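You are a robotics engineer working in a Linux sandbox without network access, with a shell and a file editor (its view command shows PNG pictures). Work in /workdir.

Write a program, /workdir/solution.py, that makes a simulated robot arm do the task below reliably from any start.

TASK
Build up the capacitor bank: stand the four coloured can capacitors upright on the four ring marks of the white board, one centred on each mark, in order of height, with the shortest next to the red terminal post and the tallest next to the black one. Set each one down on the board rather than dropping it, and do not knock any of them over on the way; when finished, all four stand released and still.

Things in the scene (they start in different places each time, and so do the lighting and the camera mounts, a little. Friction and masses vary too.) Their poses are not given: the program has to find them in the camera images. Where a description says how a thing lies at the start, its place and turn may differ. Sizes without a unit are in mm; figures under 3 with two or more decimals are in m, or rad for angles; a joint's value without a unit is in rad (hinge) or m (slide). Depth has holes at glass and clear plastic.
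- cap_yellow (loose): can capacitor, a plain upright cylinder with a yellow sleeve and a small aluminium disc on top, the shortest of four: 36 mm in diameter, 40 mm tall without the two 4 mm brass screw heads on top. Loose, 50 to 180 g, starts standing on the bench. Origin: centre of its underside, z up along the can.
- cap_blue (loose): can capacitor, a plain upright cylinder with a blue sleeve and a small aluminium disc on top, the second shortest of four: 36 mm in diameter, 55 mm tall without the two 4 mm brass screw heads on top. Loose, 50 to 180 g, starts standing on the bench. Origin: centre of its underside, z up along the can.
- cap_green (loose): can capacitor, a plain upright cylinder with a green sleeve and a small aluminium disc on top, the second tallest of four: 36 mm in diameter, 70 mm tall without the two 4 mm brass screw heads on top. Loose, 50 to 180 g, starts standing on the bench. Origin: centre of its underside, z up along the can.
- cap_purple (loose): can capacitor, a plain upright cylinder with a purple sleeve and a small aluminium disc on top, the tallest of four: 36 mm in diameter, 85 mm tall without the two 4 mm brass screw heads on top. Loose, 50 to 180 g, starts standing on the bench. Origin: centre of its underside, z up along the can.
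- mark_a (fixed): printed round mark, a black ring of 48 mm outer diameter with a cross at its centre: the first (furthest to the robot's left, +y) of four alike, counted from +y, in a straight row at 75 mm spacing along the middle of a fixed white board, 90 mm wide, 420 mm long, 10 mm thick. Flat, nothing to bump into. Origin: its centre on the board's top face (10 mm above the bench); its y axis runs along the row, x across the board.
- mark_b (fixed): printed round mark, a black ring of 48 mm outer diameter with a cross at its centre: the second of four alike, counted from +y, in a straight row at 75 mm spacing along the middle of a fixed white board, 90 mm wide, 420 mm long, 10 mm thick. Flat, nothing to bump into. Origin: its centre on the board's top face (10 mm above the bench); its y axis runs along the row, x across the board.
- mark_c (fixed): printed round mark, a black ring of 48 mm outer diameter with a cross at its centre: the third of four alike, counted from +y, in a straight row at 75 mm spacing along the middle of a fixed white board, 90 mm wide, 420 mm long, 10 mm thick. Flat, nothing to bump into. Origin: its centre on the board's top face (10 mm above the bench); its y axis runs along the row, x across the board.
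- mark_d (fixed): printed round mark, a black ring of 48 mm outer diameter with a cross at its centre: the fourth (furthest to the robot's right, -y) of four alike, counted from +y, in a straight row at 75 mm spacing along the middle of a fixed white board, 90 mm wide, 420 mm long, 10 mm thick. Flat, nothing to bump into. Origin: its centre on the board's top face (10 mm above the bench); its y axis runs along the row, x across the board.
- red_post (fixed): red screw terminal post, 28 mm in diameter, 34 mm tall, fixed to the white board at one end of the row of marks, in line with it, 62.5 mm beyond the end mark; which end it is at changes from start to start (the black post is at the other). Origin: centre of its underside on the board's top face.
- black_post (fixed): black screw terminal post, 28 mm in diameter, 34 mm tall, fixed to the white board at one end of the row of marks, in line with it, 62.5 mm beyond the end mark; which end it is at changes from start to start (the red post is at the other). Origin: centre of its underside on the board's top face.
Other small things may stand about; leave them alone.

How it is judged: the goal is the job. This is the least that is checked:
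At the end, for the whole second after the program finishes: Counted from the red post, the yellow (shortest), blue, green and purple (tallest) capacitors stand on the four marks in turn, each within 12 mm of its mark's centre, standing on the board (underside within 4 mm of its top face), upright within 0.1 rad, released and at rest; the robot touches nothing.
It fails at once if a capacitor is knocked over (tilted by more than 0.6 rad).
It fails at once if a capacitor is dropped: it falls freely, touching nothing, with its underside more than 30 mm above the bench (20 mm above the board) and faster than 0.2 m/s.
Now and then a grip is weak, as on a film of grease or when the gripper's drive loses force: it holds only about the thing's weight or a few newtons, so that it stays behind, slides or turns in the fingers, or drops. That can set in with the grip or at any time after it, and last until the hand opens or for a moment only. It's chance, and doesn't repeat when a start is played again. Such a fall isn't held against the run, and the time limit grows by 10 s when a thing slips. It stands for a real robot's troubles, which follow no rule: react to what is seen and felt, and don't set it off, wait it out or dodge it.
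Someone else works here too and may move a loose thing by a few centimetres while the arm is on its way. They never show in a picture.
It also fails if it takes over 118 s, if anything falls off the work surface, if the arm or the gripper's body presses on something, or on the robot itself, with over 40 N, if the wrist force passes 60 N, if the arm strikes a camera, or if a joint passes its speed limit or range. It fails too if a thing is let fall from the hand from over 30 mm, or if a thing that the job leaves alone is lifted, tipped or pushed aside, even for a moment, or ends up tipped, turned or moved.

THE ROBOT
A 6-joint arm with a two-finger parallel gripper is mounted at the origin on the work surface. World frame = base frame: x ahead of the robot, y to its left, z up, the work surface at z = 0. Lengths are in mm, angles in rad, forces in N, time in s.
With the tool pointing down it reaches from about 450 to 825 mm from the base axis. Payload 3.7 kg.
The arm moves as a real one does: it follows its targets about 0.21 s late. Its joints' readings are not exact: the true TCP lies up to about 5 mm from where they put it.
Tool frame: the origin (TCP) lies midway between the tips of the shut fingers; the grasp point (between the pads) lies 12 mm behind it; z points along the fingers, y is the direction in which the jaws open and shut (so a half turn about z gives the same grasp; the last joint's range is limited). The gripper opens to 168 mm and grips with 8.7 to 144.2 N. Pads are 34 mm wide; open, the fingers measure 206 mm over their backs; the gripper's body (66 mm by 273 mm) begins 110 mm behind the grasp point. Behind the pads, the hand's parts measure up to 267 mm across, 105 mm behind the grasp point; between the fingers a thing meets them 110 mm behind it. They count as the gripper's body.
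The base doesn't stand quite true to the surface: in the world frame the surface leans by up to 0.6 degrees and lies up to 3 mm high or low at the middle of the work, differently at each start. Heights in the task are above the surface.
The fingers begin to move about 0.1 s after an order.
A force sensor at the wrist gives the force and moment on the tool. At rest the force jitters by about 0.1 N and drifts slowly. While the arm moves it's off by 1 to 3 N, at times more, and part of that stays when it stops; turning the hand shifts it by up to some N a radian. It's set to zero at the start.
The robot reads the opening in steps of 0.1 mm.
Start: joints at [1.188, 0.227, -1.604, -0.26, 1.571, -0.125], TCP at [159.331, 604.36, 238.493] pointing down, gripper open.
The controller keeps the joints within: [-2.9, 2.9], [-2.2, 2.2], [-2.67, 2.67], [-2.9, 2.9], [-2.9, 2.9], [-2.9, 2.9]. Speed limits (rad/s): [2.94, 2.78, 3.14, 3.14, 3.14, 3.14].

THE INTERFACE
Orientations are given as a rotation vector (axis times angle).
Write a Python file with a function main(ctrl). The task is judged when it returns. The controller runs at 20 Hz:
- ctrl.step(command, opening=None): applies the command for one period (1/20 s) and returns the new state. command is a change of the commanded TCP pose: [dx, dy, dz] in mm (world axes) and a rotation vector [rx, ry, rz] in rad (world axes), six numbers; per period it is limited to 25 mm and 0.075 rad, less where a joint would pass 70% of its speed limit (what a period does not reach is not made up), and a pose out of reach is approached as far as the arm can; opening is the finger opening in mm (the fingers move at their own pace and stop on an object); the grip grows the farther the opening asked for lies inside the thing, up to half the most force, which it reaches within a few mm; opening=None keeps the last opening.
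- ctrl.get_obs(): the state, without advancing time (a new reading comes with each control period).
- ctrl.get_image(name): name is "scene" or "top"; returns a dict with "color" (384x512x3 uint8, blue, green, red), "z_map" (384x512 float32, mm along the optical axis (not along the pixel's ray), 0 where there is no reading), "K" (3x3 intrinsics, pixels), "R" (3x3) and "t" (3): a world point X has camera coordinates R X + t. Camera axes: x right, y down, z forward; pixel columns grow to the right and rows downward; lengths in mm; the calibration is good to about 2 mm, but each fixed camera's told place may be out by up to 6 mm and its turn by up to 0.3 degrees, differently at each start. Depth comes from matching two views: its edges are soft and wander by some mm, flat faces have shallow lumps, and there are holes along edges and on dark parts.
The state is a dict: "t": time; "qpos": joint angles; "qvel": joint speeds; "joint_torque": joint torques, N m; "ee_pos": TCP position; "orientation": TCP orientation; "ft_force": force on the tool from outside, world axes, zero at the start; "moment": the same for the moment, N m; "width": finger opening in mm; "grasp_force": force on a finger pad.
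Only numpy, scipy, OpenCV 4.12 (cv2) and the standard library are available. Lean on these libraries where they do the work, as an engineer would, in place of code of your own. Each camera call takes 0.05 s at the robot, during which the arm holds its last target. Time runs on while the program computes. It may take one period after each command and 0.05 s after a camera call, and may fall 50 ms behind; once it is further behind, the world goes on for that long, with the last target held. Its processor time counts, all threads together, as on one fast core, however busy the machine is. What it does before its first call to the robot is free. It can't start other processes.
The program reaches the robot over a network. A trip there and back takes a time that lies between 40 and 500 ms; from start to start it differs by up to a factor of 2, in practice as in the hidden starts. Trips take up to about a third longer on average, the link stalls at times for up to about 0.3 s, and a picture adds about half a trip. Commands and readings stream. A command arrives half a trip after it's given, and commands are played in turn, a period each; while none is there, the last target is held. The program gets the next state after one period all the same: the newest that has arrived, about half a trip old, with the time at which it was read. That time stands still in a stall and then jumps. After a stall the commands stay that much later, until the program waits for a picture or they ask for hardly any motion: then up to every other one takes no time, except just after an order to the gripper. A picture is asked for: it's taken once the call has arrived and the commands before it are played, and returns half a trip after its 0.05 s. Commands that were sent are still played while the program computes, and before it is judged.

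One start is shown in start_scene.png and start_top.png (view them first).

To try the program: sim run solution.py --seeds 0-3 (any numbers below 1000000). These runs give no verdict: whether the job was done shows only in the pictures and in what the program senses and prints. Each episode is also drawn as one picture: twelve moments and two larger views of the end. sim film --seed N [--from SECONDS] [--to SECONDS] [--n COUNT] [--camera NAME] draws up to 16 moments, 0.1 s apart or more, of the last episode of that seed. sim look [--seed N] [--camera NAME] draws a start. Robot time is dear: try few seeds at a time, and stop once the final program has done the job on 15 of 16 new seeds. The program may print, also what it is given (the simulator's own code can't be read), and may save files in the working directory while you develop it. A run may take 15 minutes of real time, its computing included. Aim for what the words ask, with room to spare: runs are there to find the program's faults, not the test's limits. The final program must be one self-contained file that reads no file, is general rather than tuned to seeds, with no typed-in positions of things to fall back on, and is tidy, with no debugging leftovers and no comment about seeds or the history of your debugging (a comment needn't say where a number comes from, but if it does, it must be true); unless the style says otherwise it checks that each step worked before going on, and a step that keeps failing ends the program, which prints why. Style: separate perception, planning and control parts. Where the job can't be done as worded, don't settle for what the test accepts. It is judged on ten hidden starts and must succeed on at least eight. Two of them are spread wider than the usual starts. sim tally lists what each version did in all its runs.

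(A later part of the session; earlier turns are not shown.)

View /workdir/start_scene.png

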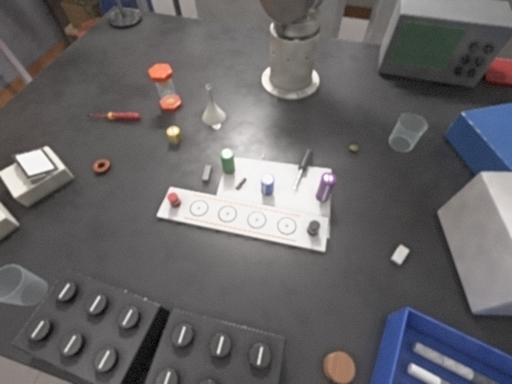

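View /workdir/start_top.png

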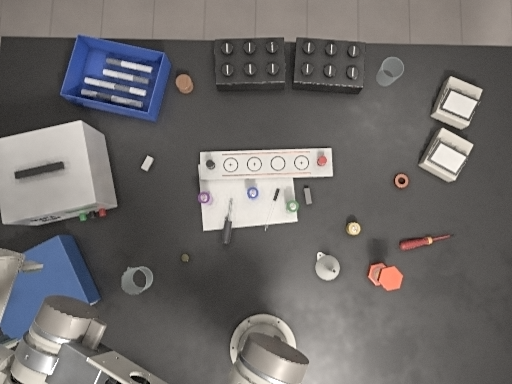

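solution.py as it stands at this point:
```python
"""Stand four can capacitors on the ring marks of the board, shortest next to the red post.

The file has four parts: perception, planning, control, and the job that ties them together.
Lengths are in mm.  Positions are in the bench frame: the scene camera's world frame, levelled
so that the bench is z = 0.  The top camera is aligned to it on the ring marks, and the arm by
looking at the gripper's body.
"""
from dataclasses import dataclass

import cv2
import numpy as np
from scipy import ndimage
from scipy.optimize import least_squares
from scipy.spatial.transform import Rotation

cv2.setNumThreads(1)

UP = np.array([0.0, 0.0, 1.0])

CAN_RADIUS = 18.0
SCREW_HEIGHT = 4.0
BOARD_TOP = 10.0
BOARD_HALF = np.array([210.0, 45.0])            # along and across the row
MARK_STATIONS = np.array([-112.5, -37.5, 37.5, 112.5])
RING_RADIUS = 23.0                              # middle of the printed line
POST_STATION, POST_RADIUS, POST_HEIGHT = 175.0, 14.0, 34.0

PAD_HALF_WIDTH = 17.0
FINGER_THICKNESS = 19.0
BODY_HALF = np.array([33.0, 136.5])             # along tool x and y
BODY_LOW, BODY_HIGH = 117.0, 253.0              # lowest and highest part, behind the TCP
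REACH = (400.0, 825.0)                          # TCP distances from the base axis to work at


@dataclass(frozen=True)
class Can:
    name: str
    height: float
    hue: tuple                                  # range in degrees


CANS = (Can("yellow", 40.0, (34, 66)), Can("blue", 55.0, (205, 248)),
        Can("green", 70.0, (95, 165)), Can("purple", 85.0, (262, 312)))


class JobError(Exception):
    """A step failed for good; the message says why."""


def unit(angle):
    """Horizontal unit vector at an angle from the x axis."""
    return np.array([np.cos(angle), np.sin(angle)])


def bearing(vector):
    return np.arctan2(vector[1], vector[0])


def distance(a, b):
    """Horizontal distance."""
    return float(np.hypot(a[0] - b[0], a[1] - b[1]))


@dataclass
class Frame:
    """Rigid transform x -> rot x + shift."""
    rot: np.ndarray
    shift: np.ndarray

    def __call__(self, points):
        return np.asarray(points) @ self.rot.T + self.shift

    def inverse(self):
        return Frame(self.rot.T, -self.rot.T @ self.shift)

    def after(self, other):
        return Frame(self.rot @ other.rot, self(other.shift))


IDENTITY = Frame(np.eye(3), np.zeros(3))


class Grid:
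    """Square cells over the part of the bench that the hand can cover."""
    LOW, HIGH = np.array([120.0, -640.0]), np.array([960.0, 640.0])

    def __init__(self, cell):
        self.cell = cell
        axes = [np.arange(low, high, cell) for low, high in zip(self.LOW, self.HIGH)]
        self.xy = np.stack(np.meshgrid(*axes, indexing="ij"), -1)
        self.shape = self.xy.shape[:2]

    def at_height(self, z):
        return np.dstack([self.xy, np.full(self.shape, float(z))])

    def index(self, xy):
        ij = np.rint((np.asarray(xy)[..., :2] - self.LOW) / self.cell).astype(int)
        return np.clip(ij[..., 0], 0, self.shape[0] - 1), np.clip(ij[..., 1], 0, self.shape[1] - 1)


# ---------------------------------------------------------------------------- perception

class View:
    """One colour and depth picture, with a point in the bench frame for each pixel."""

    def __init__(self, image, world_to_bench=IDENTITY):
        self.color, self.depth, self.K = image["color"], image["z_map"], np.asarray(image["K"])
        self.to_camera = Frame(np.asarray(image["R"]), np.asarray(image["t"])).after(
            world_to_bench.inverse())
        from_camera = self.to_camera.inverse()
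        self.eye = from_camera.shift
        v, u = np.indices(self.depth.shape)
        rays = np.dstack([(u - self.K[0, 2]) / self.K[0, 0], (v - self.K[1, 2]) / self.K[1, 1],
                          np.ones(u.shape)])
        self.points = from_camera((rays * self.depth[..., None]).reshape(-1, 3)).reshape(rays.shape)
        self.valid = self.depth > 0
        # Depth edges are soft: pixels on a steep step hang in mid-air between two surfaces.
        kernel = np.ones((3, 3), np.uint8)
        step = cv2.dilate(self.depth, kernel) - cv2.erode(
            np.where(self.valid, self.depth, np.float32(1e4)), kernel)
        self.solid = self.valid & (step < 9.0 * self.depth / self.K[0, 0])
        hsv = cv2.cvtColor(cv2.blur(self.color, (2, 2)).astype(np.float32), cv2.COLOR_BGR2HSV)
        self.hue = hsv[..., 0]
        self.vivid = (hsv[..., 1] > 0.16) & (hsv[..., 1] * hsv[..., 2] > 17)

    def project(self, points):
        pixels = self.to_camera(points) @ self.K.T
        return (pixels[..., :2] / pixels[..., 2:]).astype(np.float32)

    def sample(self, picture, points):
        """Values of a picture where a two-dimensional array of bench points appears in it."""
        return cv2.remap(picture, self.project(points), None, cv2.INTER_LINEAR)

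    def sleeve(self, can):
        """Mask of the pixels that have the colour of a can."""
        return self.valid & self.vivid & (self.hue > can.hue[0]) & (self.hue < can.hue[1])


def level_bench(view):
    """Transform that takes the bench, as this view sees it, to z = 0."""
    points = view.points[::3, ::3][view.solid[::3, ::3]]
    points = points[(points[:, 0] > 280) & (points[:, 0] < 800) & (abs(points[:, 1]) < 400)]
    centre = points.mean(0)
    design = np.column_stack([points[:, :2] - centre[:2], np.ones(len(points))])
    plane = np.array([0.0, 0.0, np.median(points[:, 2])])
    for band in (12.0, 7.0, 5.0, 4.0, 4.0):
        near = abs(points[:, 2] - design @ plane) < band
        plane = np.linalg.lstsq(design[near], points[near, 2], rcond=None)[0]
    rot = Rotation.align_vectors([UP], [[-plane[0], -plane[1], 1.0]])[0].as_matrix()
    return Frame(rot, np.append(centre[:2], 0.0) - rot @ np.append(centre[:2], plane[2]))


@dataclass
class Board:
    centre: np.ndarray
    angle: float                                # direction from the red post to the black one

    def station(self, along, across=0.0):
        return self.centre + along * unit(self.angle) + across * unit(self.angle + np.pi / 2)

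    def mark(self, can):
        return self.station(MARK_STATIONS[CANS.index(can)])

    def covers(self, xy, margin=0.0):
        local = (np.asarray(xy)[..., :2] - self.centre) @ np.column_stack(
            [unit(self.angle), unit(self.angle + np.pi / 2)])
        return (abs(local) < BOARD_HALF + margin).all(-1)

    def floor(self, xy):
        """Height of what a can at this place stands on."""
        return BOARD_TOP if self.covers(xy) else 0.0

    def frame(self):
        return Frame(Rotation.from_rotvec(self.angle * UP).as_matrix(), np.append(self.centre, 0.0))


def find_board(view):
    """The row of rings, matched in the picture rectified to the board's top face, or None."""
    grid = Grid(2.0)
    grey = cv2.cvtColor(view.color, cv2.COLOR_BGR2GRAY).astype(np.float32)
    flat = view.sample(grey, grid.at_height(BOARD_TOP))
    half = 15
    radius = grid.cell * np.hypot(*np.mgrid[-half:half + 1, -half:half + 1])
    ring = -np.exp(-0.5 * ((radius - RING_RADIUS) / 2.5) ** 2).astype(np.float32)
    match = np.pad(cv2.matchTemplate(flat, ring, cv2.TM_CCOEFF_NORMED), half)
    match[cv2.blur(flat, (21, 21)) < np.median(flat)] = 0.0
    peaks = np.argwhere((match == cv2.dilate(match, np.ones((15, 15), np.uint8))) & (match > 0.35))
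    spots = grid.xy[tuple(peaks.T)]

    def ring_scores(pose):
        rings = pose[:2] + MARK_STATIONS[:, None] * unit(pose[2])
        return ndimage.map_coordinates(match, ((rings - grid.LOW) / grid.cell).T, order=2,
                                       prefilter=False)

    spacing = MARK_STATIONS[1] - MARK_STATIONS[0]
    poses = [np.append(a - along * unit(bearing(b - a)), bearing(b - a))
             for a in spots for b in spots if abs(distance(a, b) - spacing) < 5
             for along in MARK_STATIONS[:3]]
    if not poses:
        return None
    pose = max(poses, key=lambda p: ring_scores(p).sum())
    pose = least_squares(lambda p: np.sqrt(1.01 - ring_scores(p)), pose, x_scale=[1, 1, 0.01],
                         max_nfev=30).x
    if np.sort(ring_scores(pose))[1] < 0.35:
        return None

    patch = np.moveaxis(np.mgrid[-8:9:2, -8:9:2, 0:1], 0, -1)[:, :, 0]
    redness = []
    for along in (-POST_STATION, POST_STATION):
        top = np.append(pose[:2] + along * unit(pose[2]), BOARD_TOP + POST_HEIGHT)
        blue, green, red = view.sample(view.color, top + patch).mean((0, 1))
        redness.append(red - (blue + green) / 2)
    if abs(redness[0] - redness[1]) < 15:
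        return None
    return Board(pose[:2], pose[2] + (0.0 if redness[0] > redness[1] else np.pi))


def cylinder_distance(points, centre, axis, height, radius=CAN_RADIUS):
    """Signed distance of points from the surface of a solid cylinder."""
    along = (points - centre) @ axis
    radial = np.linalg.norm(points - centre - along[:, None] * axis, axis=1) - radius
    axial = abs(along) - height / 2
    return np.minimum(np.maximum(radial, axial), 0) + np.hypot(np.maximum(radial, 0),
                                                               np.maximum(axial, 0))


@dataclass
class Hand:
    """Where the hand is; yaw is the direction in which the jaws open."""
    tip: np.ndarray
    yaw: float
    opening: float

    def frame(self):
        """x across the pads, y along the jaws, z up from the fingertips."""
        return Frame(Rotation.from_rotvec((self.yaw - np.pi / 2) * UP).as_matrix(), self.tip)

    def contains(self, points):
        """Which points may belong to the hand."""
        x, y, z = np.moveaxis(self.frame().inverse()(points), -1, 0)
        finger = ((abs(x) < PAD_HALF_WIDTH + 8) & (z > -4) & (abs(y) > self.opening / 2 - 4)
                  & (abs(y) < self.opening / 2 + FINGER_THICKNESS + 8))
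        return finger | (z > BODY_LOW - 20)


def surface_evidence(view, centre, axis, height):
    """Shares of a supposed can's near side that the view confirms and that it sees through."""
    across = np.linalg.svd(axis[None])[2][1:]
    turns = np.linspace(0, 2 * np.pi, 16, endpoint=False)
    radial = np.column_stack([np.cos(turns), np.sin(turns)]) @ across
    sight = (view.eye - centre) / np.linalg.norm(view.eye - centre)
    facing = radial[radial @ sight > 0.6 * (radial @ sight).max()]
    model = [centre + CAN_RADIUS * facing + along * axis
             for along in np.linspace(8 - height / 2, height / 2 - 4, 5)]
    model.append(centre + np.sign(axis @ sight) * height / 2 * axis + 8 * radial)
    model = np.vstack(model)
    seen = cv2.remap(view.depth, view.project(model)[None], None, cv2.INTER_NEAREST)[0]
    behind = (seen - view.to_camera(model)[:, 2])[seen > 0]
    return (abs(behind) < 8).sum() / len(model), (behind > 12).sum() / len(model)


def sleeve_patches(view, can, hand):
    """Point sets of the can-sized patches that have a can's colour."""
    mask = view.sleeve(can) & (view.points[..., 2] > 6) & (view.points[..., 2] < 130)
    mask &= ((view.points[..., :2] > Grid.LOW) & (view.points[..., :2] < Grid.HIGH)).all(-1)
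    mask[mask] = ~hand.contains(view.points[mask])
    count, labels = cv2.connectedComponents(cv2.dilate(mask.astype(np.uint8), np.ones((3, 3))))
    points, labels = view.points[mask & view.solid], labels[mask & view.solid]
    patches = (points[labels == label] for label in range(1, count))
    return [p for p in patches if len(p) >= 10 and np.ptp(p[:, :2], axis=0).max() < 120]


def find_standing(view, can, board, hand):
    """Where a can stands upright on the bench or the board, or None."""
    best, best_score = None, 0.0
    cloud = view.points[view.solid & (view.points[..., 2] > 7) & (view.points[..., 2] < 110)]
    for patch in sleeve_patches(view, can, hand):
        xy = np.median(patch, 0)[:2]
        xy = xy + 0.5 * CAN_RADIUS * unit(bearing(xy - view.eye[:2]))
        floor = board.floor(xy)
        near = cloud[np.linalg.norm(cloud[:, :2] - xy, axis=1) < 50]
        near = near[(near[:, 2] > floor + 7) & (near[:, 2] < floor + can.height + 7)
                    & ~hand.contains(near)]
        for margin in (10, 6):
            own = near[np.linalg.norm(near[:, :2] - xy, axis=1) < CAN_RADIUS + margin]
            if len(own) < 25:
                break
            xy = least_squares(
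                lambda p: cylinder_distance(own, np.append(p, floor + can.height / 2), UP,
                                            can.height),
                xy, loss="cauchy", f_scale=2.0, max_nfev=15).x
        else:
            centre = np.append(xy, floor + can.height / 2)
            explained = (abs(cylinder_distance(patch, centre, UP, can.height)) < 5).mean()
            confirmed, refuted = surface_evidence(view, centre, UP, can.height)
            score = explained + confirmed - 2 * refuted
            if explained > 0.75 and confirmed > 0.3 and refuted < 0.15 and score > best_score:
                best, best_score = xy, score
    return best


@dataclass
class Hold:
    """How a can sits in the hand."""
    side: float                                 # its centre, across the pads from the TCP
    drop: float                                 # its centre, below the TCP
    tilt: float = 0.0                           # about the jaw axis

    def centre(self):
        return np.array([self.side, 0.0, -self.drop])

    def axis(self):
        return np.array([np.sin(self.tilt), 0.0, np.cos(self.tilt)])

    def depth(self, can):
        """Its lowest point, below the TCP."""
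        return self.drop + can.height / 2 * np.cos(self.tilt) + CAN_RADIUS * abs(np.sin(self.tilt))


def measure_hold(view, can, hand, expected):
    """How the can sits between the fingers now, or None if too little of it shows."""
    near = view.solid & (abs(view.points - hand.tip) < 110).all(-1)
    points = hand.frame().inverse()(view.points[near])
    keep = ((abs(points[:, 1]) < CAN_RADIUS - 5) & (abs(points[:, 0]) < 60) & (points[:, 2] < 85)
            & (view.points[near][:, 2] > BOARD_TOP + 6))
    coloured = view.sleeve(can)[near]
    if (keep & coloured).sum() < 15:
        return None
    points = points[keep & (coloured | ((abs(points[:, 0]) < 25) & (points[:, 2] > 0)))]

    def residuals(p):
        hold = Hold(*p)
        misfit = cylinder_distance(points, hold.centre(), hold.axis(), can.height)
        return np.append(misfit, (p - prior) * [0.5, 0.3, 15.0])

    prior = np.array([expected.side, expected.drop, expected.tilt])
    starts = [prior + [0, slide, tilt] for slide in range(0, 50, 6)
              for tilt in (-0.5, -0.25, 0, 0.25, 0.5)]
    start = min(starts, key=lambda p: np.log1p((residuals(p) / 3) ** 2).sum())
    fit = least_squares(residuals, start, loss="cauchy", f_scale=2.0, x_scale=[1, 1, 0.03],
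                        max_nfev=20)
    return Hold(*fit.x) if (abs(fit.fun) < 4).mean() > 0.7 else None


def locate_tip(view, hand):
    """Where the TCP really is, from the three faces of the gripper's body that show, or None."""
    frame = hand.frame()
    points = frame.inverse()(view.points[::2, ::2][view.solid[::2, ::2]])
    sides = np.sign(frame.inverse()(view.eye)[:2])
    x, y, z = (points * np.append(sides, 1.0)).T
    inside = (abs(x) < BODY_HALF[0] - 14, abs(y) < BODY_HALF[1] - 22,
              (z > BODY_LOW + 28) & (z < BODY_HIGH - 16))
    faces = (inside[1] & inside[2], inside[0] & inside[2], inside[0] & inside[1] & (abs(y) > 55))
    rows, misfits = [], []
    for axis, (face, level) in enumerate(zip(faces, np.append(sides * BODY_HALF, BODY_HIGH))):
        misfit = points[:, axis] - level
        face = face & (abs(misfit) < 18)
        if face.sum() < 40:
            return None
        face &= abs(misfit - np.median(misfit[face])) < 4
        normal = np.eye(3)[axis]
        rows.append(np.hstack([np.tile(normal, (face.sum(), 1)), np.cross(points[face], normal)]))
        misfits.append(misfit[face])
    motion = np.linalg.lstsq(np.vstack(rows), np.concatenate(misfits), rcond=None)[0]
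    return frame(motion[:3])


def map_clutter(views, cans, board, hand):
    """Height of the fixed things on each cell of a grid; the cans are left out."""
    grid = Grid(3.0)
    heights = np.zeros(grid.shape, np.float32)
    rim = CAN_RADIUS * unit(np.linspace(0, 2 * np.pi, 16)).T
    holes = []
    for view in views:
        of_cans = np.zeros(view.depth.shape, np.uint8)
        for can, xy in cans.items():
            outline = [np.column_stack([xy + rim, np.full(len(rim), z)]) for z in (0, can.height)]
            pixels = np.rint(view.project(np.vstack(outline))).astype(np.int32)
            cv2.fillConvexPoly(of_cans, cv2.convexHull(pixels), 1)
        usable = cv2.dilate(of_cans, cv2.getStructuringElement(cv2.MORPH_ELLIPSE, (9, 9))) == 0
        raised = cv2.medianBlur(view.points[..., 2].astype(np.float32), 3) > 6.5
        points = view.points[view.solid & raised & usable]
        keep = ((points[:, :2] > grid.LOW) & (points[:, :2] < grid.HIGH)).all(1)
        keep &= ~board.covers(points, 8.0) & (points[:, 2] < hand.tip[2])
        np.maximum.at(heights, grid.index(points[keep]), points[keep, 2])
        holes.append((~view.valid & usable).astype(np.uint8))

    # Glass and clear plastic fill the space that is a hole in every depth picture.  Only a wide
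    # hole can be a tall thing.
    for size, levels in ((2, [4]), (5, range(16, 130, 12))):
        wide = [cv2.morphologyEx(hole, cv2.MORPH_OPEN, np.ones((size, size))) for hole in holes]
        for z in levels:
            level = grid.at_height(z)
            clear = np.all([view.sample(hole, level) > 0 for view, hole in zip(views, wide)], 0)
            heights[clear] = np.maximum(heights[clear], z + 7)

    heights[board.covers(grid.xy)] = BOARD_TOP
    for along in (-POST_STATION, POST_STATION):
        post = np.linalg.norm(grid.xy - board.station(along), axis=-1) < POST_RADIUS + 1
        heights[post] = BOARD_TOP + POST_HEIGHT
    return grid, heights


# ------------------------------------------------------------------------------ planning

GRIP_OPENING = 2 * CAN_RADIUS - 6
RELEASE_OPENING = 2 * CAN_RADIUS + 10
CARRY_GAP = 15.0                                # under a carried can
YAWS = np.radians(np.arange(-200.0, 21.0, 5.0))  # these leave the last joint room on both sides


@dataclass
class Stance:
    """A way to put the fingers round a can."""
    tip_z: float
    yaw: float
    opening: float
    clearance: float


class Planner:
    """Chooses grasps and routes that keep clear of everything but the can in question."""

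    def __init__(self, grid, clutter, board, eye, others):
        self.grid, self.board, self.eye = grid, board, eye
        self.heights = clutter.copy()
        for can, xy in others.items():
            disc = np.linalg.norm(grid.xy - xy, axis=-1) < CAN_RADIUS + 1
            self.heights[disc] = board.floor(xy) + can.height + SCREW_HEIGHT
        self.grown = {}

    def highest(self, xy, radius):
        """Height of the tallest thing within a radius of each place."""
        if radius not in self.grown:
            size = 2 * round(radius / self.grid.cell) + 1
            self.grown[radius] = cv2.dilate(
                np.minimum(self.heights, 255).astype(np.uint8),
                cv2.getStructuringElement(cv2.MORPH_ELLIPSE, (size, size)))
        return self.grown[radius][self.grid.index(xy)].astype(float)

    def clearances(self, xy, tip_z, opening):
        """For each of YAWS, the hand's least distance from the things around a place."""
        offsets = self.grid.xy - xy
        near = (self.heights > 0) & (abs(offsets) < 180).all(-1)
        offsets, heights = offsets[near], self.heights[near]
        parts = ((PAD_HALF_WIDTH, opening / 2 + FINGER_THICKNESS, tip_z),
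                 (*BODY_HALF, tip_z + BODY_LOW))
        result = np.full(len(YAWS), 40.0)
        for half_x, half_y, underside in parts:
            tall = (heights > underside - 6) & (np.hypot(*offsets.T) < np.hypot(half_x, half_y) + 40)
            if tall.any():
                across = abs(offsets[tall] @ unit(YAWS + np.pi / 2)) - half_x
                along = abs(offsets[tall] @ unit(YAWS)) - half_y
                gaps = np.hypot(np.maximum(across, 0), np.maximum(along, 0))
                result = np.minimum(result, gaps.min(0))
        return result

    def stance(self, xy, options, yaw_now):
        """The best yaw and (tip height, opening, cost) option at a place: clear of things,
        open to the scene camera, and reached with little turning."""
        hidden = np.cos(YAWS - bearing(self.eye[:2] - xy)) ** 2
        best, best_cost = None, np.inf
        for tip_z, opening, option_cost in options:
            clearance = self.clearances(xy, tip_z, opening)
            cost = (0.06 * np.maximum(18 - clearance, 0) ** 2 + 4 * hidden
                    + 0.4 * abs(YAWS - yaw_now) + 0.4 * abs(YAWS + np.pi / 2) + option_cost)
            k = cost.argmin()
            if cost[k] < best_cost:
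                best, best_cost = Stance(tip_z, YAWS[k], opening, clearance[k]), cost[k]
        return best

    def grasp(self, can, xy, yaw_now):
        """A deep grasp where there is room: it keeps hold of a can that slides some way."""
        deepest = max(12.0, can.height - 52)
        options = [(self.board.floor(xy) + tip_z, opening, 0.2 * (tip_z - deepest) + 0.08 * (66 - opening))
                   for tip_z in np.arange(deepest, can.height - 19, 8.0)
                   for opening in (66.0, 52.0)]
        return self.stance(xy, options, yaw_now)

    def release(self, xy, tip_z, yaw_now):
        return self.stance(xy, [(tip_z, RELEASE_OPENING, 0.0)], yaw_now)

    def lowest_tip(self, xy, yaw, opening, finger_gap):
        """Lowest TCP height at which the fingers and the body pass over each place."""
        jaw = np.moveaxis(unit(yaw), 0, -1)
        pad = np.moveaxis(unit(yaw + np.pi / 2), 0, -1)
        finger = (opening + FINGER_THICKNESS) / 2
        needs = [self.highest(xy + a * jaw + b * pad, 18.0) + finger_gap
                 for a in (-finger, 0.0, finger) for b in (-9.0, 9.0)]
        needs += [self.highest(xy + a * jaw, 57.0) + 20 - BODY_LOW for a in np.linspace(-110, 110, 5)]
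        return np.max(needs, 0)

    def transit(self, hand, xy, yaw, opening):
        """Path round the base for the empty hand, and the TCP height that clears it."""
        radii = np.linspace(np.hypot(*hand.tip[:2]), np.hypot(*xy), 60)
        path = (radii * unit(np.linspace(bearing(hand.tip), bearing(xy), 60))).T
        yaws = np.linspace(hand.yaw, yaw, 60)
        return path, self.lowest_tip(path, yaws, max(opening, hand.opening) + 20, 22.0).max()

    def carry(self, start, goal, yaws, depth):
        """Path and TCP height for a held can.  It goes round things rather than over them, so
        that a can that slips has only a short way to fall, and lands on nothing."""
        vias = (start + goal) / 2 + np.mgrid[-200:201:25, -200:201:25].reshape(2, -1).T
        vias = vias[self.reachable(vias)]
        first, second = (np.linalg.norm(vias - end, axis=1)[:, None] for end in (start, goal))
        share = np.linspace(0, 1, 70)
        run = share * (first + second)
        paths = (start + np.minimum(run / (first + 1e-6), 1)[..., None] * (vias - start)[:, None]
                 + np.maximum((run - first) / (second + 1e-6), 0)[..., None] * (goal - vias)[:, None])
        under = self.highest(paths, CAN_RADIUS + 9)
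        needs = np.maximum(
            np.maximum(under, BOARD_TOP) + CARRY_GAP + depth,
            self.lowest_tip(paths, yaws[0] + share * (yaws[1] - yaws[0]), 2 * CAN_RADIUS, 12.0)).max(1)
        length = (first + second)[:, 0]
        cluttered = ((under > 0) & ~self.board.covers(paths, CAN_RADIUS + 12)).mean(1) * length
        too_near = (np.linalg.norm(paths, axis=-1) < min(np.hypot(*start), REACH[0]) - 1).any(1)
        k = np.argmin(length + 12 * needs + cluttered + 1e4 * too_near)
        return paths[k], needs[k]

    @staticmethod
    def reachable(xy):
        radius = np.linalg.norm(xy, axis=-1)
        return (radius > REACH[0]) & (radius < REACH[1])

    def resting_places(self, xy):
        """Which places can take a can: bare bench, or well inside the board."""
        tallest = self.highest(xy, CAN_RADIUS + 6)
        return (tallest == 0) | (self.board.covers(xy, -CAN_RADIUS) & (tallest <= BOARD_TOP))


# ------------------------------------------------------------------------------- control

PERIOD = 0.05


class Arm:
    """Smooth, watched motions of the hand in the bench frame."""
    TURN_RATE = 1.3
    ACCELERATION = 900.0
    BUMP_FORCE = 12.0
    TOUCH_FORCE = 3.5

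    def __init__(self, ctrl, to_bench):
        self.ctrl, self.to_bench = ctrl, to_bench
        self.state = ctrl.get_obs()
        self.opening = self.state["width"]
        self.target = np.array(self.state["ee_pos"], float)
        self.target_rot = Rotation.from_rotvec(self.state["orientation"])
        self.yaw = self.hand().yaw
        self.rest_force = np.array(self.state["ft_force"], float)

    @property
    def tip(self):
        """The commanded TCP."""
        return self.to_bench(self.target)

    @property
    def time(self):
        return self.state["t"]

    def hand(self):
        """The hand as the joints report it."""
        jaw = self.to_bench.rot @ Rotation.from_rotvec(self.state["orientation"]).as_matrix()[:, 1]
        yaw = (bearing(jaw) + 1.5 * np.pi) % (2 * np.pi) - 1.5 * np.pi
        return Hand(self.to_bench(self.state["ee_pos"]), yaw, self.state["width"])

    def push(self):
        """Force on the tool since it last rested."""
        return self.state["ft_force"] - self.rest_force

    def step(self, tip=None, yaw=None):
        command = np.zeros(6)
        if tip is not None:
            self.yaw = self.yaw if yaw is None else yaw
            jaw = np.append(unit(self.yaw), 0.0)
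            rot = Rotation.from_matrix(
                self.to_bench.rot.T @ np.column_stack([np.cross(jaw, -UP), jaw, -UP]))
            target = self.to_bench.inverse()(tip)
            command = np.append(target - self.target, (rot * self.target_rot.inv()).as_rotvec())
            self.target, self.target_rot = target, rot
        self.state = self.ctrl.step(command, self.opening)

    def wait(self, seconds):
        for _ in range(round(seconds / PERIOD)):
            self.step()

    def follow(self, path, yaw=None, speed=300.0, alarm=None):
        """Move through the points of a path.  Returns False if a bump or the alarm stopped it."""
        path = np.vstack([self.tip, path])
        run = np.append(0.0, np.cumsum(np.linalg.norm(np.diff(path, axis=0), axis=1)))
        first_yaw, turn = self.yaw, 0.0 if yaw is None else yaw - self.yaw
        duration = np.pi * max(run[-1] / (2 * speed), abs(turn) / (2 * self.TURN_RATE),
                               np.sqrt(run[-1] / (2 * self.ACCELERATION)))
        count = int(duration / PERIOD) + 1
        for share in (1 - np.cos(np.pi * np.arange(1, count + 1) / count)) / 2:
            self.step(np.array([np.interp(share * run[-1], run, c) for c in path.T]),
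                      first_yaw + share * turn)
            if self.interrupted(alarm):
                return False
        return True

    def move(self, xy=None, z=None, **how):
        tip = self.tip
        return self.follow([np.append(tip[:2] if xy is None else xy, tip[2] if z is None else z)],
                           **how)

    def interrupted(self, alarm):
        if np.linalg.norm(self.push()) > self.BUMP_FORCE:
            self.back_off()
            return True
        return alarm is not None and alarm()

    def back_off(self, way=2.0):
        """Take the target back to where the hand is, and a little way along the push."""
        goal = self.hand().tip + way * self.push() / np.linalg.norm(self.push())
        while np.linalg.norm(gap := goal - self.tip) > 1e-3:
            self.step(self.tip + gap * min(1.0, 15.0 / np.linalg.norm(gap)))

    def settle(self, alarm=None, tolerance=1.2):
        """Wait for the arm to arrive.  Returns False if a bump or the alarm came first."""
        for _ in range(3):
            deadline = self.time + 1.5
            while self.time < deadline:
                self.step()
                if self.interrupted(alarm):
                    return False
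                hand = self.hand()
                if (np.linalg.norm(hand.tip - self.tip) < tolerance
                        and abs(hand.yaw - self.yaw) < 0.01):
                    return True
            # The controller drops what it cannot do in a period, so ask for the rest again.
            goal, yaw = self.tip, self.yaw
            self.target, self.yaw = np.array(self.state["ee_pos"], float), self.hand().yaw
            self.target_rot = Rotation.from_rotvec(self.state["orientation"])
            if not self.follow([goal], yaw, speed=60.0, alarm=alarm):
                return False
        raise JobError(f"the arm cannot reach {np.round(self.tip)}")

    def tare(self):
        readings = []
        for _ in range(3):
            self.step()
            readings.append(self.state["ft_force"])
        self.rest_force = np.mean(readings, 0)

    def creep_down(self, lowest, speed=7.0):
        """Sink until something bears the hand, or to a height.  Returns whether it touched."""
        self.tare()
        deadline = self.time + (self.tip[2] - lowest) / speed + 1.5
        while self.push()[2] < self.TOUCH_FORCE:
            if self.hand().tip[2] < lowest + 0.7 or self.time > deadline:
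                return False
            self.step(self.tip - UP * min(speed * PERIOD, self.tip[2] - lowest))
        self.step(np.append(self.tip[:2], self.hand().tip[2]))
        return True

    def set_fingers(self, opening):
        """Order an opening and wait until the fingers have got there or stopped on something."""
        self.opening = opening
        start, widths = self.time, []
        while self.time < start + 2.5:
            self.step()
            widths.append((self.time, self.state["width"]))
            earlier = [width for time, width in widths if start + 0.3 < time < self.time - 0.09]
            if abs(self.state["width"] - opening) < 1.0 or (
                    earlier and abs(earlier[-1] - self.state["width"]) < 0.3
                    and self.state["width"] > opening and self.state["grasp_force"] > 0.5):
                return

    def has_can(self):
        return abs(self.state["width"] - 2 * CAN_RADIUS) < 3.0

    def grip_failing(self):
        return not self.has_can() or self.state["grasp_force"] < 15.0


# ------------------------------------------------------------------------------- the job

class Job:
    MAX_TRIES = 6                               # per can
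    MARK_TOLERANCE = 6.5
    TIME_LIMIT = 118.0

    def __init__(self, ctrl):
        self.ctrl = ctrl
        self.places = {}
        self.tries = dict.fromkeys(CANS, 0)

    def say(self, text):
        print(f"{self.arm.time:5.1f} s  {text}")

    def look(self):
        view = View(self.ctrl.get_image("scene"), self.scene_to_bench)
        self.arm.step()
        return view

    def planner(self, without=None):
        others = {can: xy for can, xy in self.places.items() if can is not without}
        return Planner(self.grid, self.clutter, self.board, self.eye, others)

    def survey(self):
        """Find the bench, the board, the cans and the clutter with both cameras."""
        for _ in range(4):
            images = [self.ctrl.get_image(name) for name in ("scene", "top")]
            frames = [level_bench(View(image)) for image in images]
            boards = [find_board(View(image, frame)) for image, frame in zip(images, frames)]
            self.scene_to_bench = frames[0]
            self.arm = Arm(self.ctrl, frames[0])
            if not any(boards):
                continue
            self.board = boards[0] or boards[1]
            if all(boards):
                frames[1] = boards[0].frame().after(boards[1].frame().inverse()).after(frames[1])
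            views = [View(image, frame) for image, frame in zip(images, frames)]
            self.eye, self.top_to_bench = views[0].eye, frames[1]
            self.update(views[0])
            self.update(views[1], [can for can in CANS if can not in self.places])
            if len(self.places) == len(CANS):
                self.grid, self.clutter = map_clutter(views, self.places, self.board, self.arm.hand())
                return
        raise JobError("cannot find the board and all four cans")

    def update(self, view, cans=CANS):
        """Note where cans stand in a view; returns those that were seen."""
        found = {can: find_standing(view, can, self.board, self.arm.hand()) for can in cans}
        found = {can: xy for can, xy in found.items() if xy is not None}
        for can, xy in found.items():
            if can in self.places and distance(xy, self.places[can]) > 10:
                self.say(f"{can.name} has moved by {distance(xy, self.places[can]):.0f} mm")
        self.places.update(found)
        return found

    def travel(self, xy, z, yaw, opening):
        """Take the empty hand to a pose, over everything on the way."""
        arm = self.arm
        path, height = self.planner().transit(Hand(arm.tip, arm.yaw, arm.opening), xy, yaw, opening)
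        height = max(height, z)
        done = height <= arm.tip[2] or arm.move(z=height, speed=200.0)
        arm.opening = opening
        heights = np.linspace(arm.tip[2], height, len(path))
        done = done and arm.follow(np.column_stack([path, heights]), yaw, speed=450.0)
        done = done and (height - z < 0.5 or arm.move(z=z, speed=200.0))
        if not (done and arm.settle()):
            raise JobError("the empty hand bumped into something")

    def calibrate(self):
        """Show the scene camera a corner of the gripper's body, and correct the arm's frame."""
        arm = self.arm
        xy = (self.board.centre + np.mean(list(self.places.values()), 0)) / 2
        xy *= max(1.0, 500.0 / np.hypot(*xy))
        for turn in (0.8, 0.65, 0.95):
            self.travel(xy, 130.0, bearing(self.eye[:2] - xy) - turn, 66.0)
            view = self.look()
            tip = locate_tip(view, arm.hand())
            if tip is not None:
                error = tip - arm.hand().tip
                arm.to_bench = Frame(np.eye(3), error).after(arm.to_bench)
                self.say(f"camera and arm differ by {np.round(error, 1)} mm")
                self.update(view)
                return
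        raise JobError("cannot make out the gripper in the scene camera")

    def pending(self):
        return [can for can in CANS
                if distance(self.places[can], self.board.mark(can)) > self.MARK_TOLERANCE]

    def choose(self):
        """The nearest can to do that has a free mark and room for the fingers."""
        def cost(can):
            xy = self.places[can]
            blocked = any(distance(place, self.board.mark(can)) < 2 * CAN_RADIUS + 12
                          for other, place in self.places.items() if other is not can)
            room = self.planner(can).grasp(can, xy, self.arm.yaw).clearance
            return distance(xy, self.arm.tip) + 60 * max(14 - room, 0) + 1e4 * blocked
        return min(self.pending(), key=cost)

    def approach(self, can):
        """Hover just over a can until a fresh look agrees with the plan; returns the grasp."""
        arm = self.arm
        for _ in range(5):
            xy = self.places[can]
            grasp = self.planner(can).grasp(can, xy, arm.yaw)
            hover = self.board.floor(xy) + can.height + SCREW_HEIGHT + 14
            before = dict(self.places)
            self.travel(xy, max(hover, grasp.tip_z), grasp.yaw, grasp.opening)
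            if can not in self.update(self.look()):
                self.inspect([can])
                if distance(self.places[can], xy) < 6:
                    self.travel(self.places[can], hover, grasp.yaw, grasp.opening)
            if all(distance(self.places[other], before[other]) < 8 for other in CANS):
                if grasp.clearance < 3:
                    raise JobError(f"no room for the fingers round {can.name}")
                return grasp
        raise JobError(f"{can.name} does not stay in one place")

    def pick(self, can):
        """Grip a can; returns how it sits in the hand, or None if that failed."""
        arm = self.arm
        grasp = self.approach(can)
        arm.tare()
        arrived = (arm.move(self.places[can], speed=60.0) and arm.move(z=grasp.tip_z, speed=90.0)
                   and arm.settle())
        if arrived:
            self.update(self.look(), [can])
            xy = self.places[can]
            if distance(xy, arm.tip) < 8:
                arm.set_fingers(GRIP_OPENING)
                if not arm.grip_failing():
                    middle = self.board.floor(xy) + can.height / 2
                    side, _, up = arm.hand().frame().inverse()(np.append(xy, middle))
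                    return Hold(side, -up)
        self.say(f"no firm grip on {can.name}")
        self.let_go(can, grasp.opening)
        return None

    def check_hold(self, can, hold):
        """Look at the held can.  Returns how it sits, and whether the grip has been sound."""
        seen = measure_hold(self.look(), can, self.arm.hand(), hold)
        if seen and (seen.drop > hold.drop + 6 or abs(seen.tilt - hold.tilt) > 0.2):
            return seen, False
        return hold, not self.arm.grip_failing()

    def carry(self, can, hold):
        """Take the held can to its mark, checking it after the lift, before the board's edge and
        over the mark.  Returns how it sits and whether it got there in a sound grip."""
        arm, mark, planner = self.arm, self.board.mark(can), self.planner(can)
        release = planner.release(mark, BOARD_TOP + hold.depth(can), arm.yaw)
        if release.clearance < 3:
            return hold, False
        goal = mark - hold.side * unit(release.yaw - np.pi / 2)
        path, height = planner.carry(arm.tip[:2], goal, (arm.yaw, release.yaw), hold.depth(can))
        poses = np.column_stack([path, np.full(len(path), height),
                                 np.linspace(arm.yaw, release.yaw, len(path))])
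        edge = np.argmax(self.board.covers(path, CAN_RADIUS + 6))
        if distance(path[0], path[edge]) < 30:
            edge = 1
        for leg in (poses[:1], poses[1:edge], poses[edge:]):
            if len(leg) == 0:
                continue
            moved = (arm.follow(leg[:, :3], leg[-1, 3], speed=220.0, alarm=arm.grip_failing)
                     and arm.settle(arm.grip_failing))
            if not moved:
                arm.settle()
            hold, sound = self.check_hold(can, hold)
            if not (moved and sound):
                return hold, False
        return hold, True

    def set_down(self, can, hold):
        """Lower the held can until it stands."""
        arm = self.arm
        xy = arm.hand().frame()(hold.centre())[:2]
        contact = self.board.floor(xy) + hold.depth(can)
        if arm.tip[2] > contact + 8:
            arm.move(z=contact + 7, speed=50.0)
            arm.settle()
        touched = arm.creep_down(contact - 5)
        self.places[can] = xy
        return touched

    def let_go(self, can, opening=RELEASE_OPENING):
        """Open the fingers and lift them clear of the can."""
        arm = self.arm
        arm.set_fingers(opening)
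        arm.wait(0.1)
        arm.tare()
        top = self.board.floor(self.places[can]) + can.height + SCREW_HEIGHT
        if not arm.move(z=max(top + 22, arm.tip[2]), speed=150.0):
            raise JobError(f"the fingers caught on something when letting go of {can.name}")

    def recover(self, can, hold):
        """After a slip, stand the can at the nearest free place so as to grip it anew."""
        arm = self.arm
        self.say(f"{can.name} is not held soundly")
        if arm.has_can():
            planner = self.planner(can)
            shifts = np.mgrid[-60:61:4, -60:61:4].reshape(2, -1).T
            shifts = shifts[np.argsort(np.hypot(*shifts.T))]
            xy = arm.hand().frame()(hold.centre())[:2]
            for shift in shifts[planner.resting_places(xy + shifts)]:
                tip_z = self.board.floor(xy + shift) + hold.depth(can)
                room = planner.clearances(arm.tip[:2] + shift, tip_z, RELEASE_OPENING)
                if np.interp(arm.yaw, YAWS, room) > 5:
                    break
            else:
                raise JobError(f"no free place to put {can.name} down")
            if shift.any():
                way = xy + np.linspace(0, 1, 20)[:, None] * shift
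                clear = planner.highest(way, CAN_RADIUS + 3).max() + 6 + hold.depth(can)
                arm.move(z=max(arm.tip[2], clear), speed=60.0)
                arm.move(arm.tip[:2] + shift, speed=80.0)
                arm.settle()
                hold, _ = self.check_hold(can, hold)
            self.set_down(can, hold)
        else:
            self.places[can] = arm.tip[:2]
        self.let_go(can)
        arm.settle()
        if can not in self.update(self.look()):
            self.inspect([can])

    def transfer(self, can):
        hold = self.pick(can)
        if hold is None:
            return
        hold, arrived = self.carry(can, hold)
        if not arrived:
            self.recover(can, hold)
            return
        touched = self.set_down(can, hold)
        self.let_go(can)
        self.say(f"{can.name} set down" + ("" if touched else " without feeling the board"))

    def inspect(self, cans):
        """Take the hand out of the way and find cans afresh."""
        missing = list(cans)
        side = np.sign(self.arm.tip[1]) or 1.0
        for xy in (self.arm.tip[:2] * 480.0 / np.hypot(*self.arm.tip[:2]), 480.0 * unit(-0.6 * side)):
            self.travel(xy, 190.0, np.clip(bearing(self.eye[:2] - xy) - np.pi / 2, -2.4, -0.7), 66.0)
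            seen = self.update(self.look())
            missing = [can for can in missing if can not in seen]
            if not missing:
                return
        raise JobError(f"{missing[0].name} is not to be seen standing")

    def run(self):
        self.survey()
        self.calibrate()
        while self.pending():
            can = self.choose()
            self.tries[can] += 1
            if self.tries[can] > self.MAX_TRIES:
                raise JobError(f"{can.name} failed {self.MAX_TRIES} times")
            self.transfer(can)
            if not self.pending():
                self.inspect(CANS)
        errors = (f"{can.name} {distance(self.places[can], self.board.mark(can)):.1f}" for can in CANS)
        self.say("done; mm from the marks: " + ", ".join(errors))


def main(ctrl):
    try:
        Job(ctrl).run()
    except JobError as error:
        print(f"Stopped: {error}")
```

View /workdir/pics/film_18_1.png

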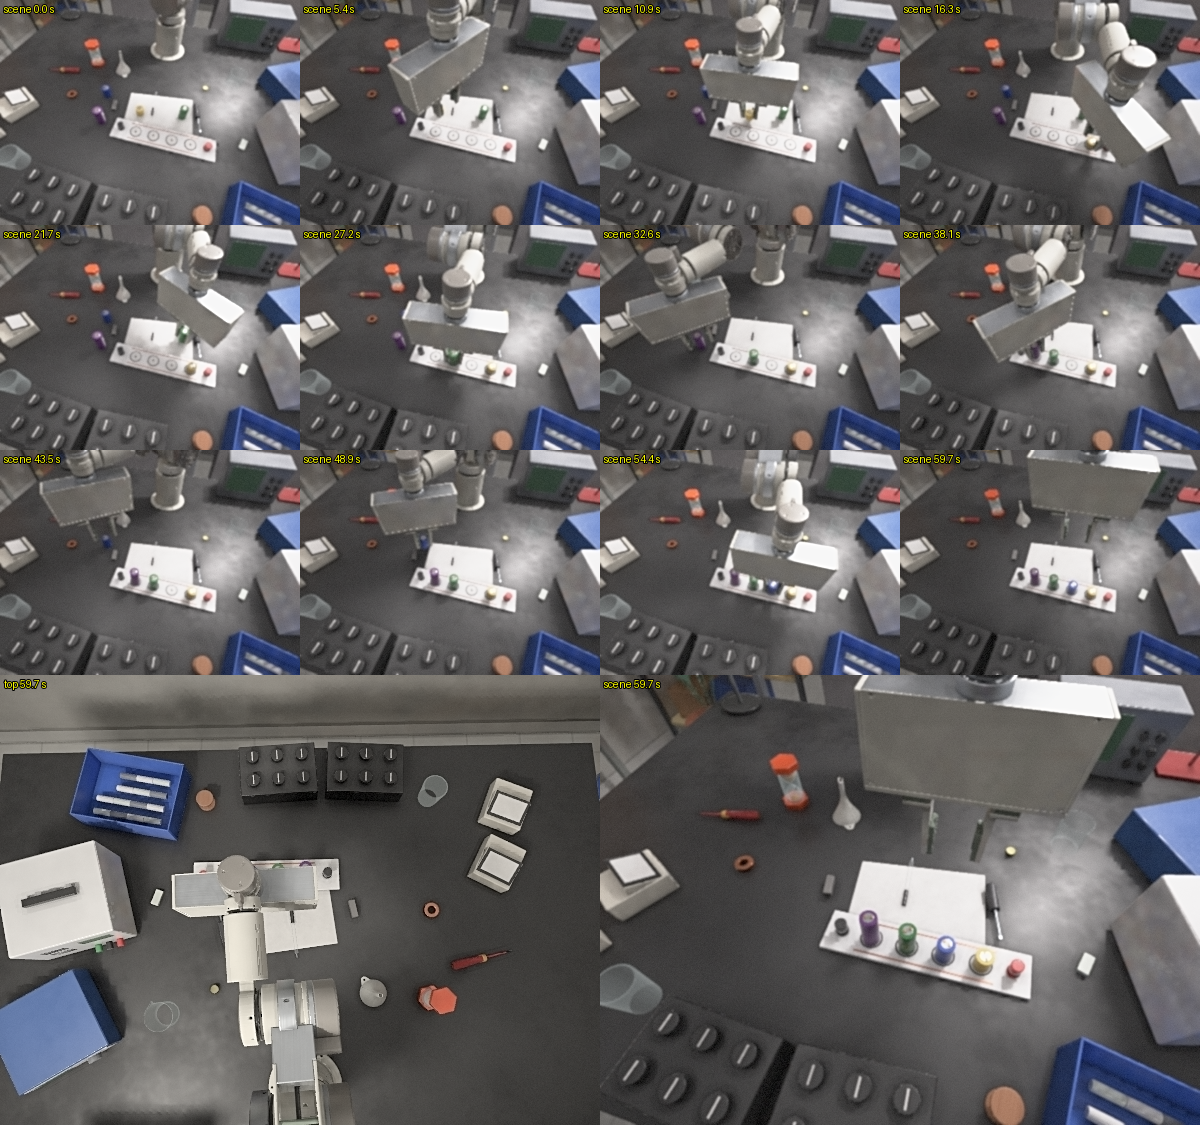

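```bash
cd /workdir; sed -i 's/ACCELERATION = 900.0/ACCELERATION = 550.0/; s/def creep_down(self, lowest, speed=7.0)/def creep_down(self, lowest, speed=4.5)/; s/if arm.tip\[2\] > contact + 8:/if arm.tip[2] > contact + 6:/; s/arm.move(z=contact + 7, speed=50.0)/arm.move(z=contact + 5, speed=35.0)/; s/TOUCH_FORCE = 3.5/TOUCH_FORCE = 3.0/' solution.py; python3 mkdev.py; sim run dev.py --seeds 12-13 ; sim run dev.py --seeds 7-8; sim run dev.py --seeds 0
```

```text
seed 12: ran (77.36 s, 1.26 s of it while the program computed)
  peaks (forces smoothed over 0.04 s; joint_speed as a share of its limit): {'wrist_N': 14.88, 'joint_speed': 0.51}
  printed:
      4.9 s  camera and arm differ by [-1.6  1.9 -0.5] mm
     10.3 s  purple is not held soundly
     26.8 s  purple set down
     41.9 s  green set down
     56.2 s  blue set down
     72.7 s  yellow set down
     75.8 s  done; mm from the marks: yellow 0.9, blue 2.4, green 1.8, purple 2.2
    data/run_17002807.pkl
seed 13: ran (67.33 s, 1.28 s of it while the program computed)
  peaks (forces smoothed over 0.04 s; joint_speed as a share of its limit): {'wrist_N': 12.8, 'joint_speed': 0.5}; upsets: ['cap_yellow was moved 32 mm at 3.0 s']
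  printed:
      5.4 s  camera and arm differ by [-5.2  2.3  4.9] mm
      5.4 s  yellow has moved by 34 mm
     17.6 s  yellow set down
     35.3 s  green set down
     49.0 s  blue set down
     62.9 s  purple set down
     65.7 s  done; mm from the marks: yellow 2.3, blue 1.2, green 1.6, purple 0.7
    data/run_16994703.pkl
seed 12 drawn, picture: /workdir/pics/film_20_12.png
seed 13 drawn, picture: /workdir/pics/film_20_13.png
2 run
seed 7: ran (80.16 s, 1.29 s of it while the program computed)
  peaks (forces smoothed over 0.04 s; joint_speed as a share of its limit): {'wrist_N': 14.51, 'joint_speed': 0.51}
  printed:
      5.3 s  camera and arm differ by [-5.6  1.5  3.1] mm
     16.8 s  yellow set down
     32.0 s  purple set down
     37.7 s  green is not held soundly
     46.9 s  green is not held soundly
     62.6 s  green set down
     75.9 s  blue set down
     78.7 s  done; mm from the marks: yellow 4.0, blue 1.4, green 1.6, purple 2.0
    data/run_17060955.pkl
seed 8: ran (73.38 s, 1.08 s of it while the program computed)
  peaks (forces smoothed over 0.04 s; joint_speed as a share of its limit): {'wrist_N': 12.01, 'joint_speed': 0.47}; upsets: ['cap_yellow was moved 16 mm at 4.3 s']
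  printed:
      5.2 s  camera and arm differ by [ 1.8 -0.5  1.3] mm
      5.2 s  yellow has moved by 18 mm
     16.8 s  yellow set down
     30.1 s  blue set down
     36.5 s  green is not held soundly
     54.8 s  green set down
     69.0 s  purple set down
     71.8 s  done; mm from the marks: yellow 2.7, blue 1.0, green 2.2, purple 0.8
    data/run_17059318.pkl
seed 7 drawn, picture: /workdir/pics/film_22_7.png
seed 8 drawn, picture: /workdir/pics/film_22_8.png
2 run
seed 0: ran (82.47 s, 1.29 s of it while the program computed)
  peaks (forces smoothed over 0.04 s; joint_speed as a share of its limit): {'wrist_N': 9.99, 'joint_speed': 0.51}
  printed:
      5.4 s  camera and arm differ by [-4.7 -1.4  8.2] mm
     21.2 s  green set down without feeling the board
     36.0 s  yellow set down
     52.3 s  blue set down
     59.2 s  purple is not held soundly
     77.9 s  purple set down
     80.9 s  done; mm from the marks: yellow 3.5, blue 3.6, green 5.2, purple 2.0
    data/run_17117051.pkl
seed 0 drawn, picture: /workdir/pics/film_23_0.png
1 run
```

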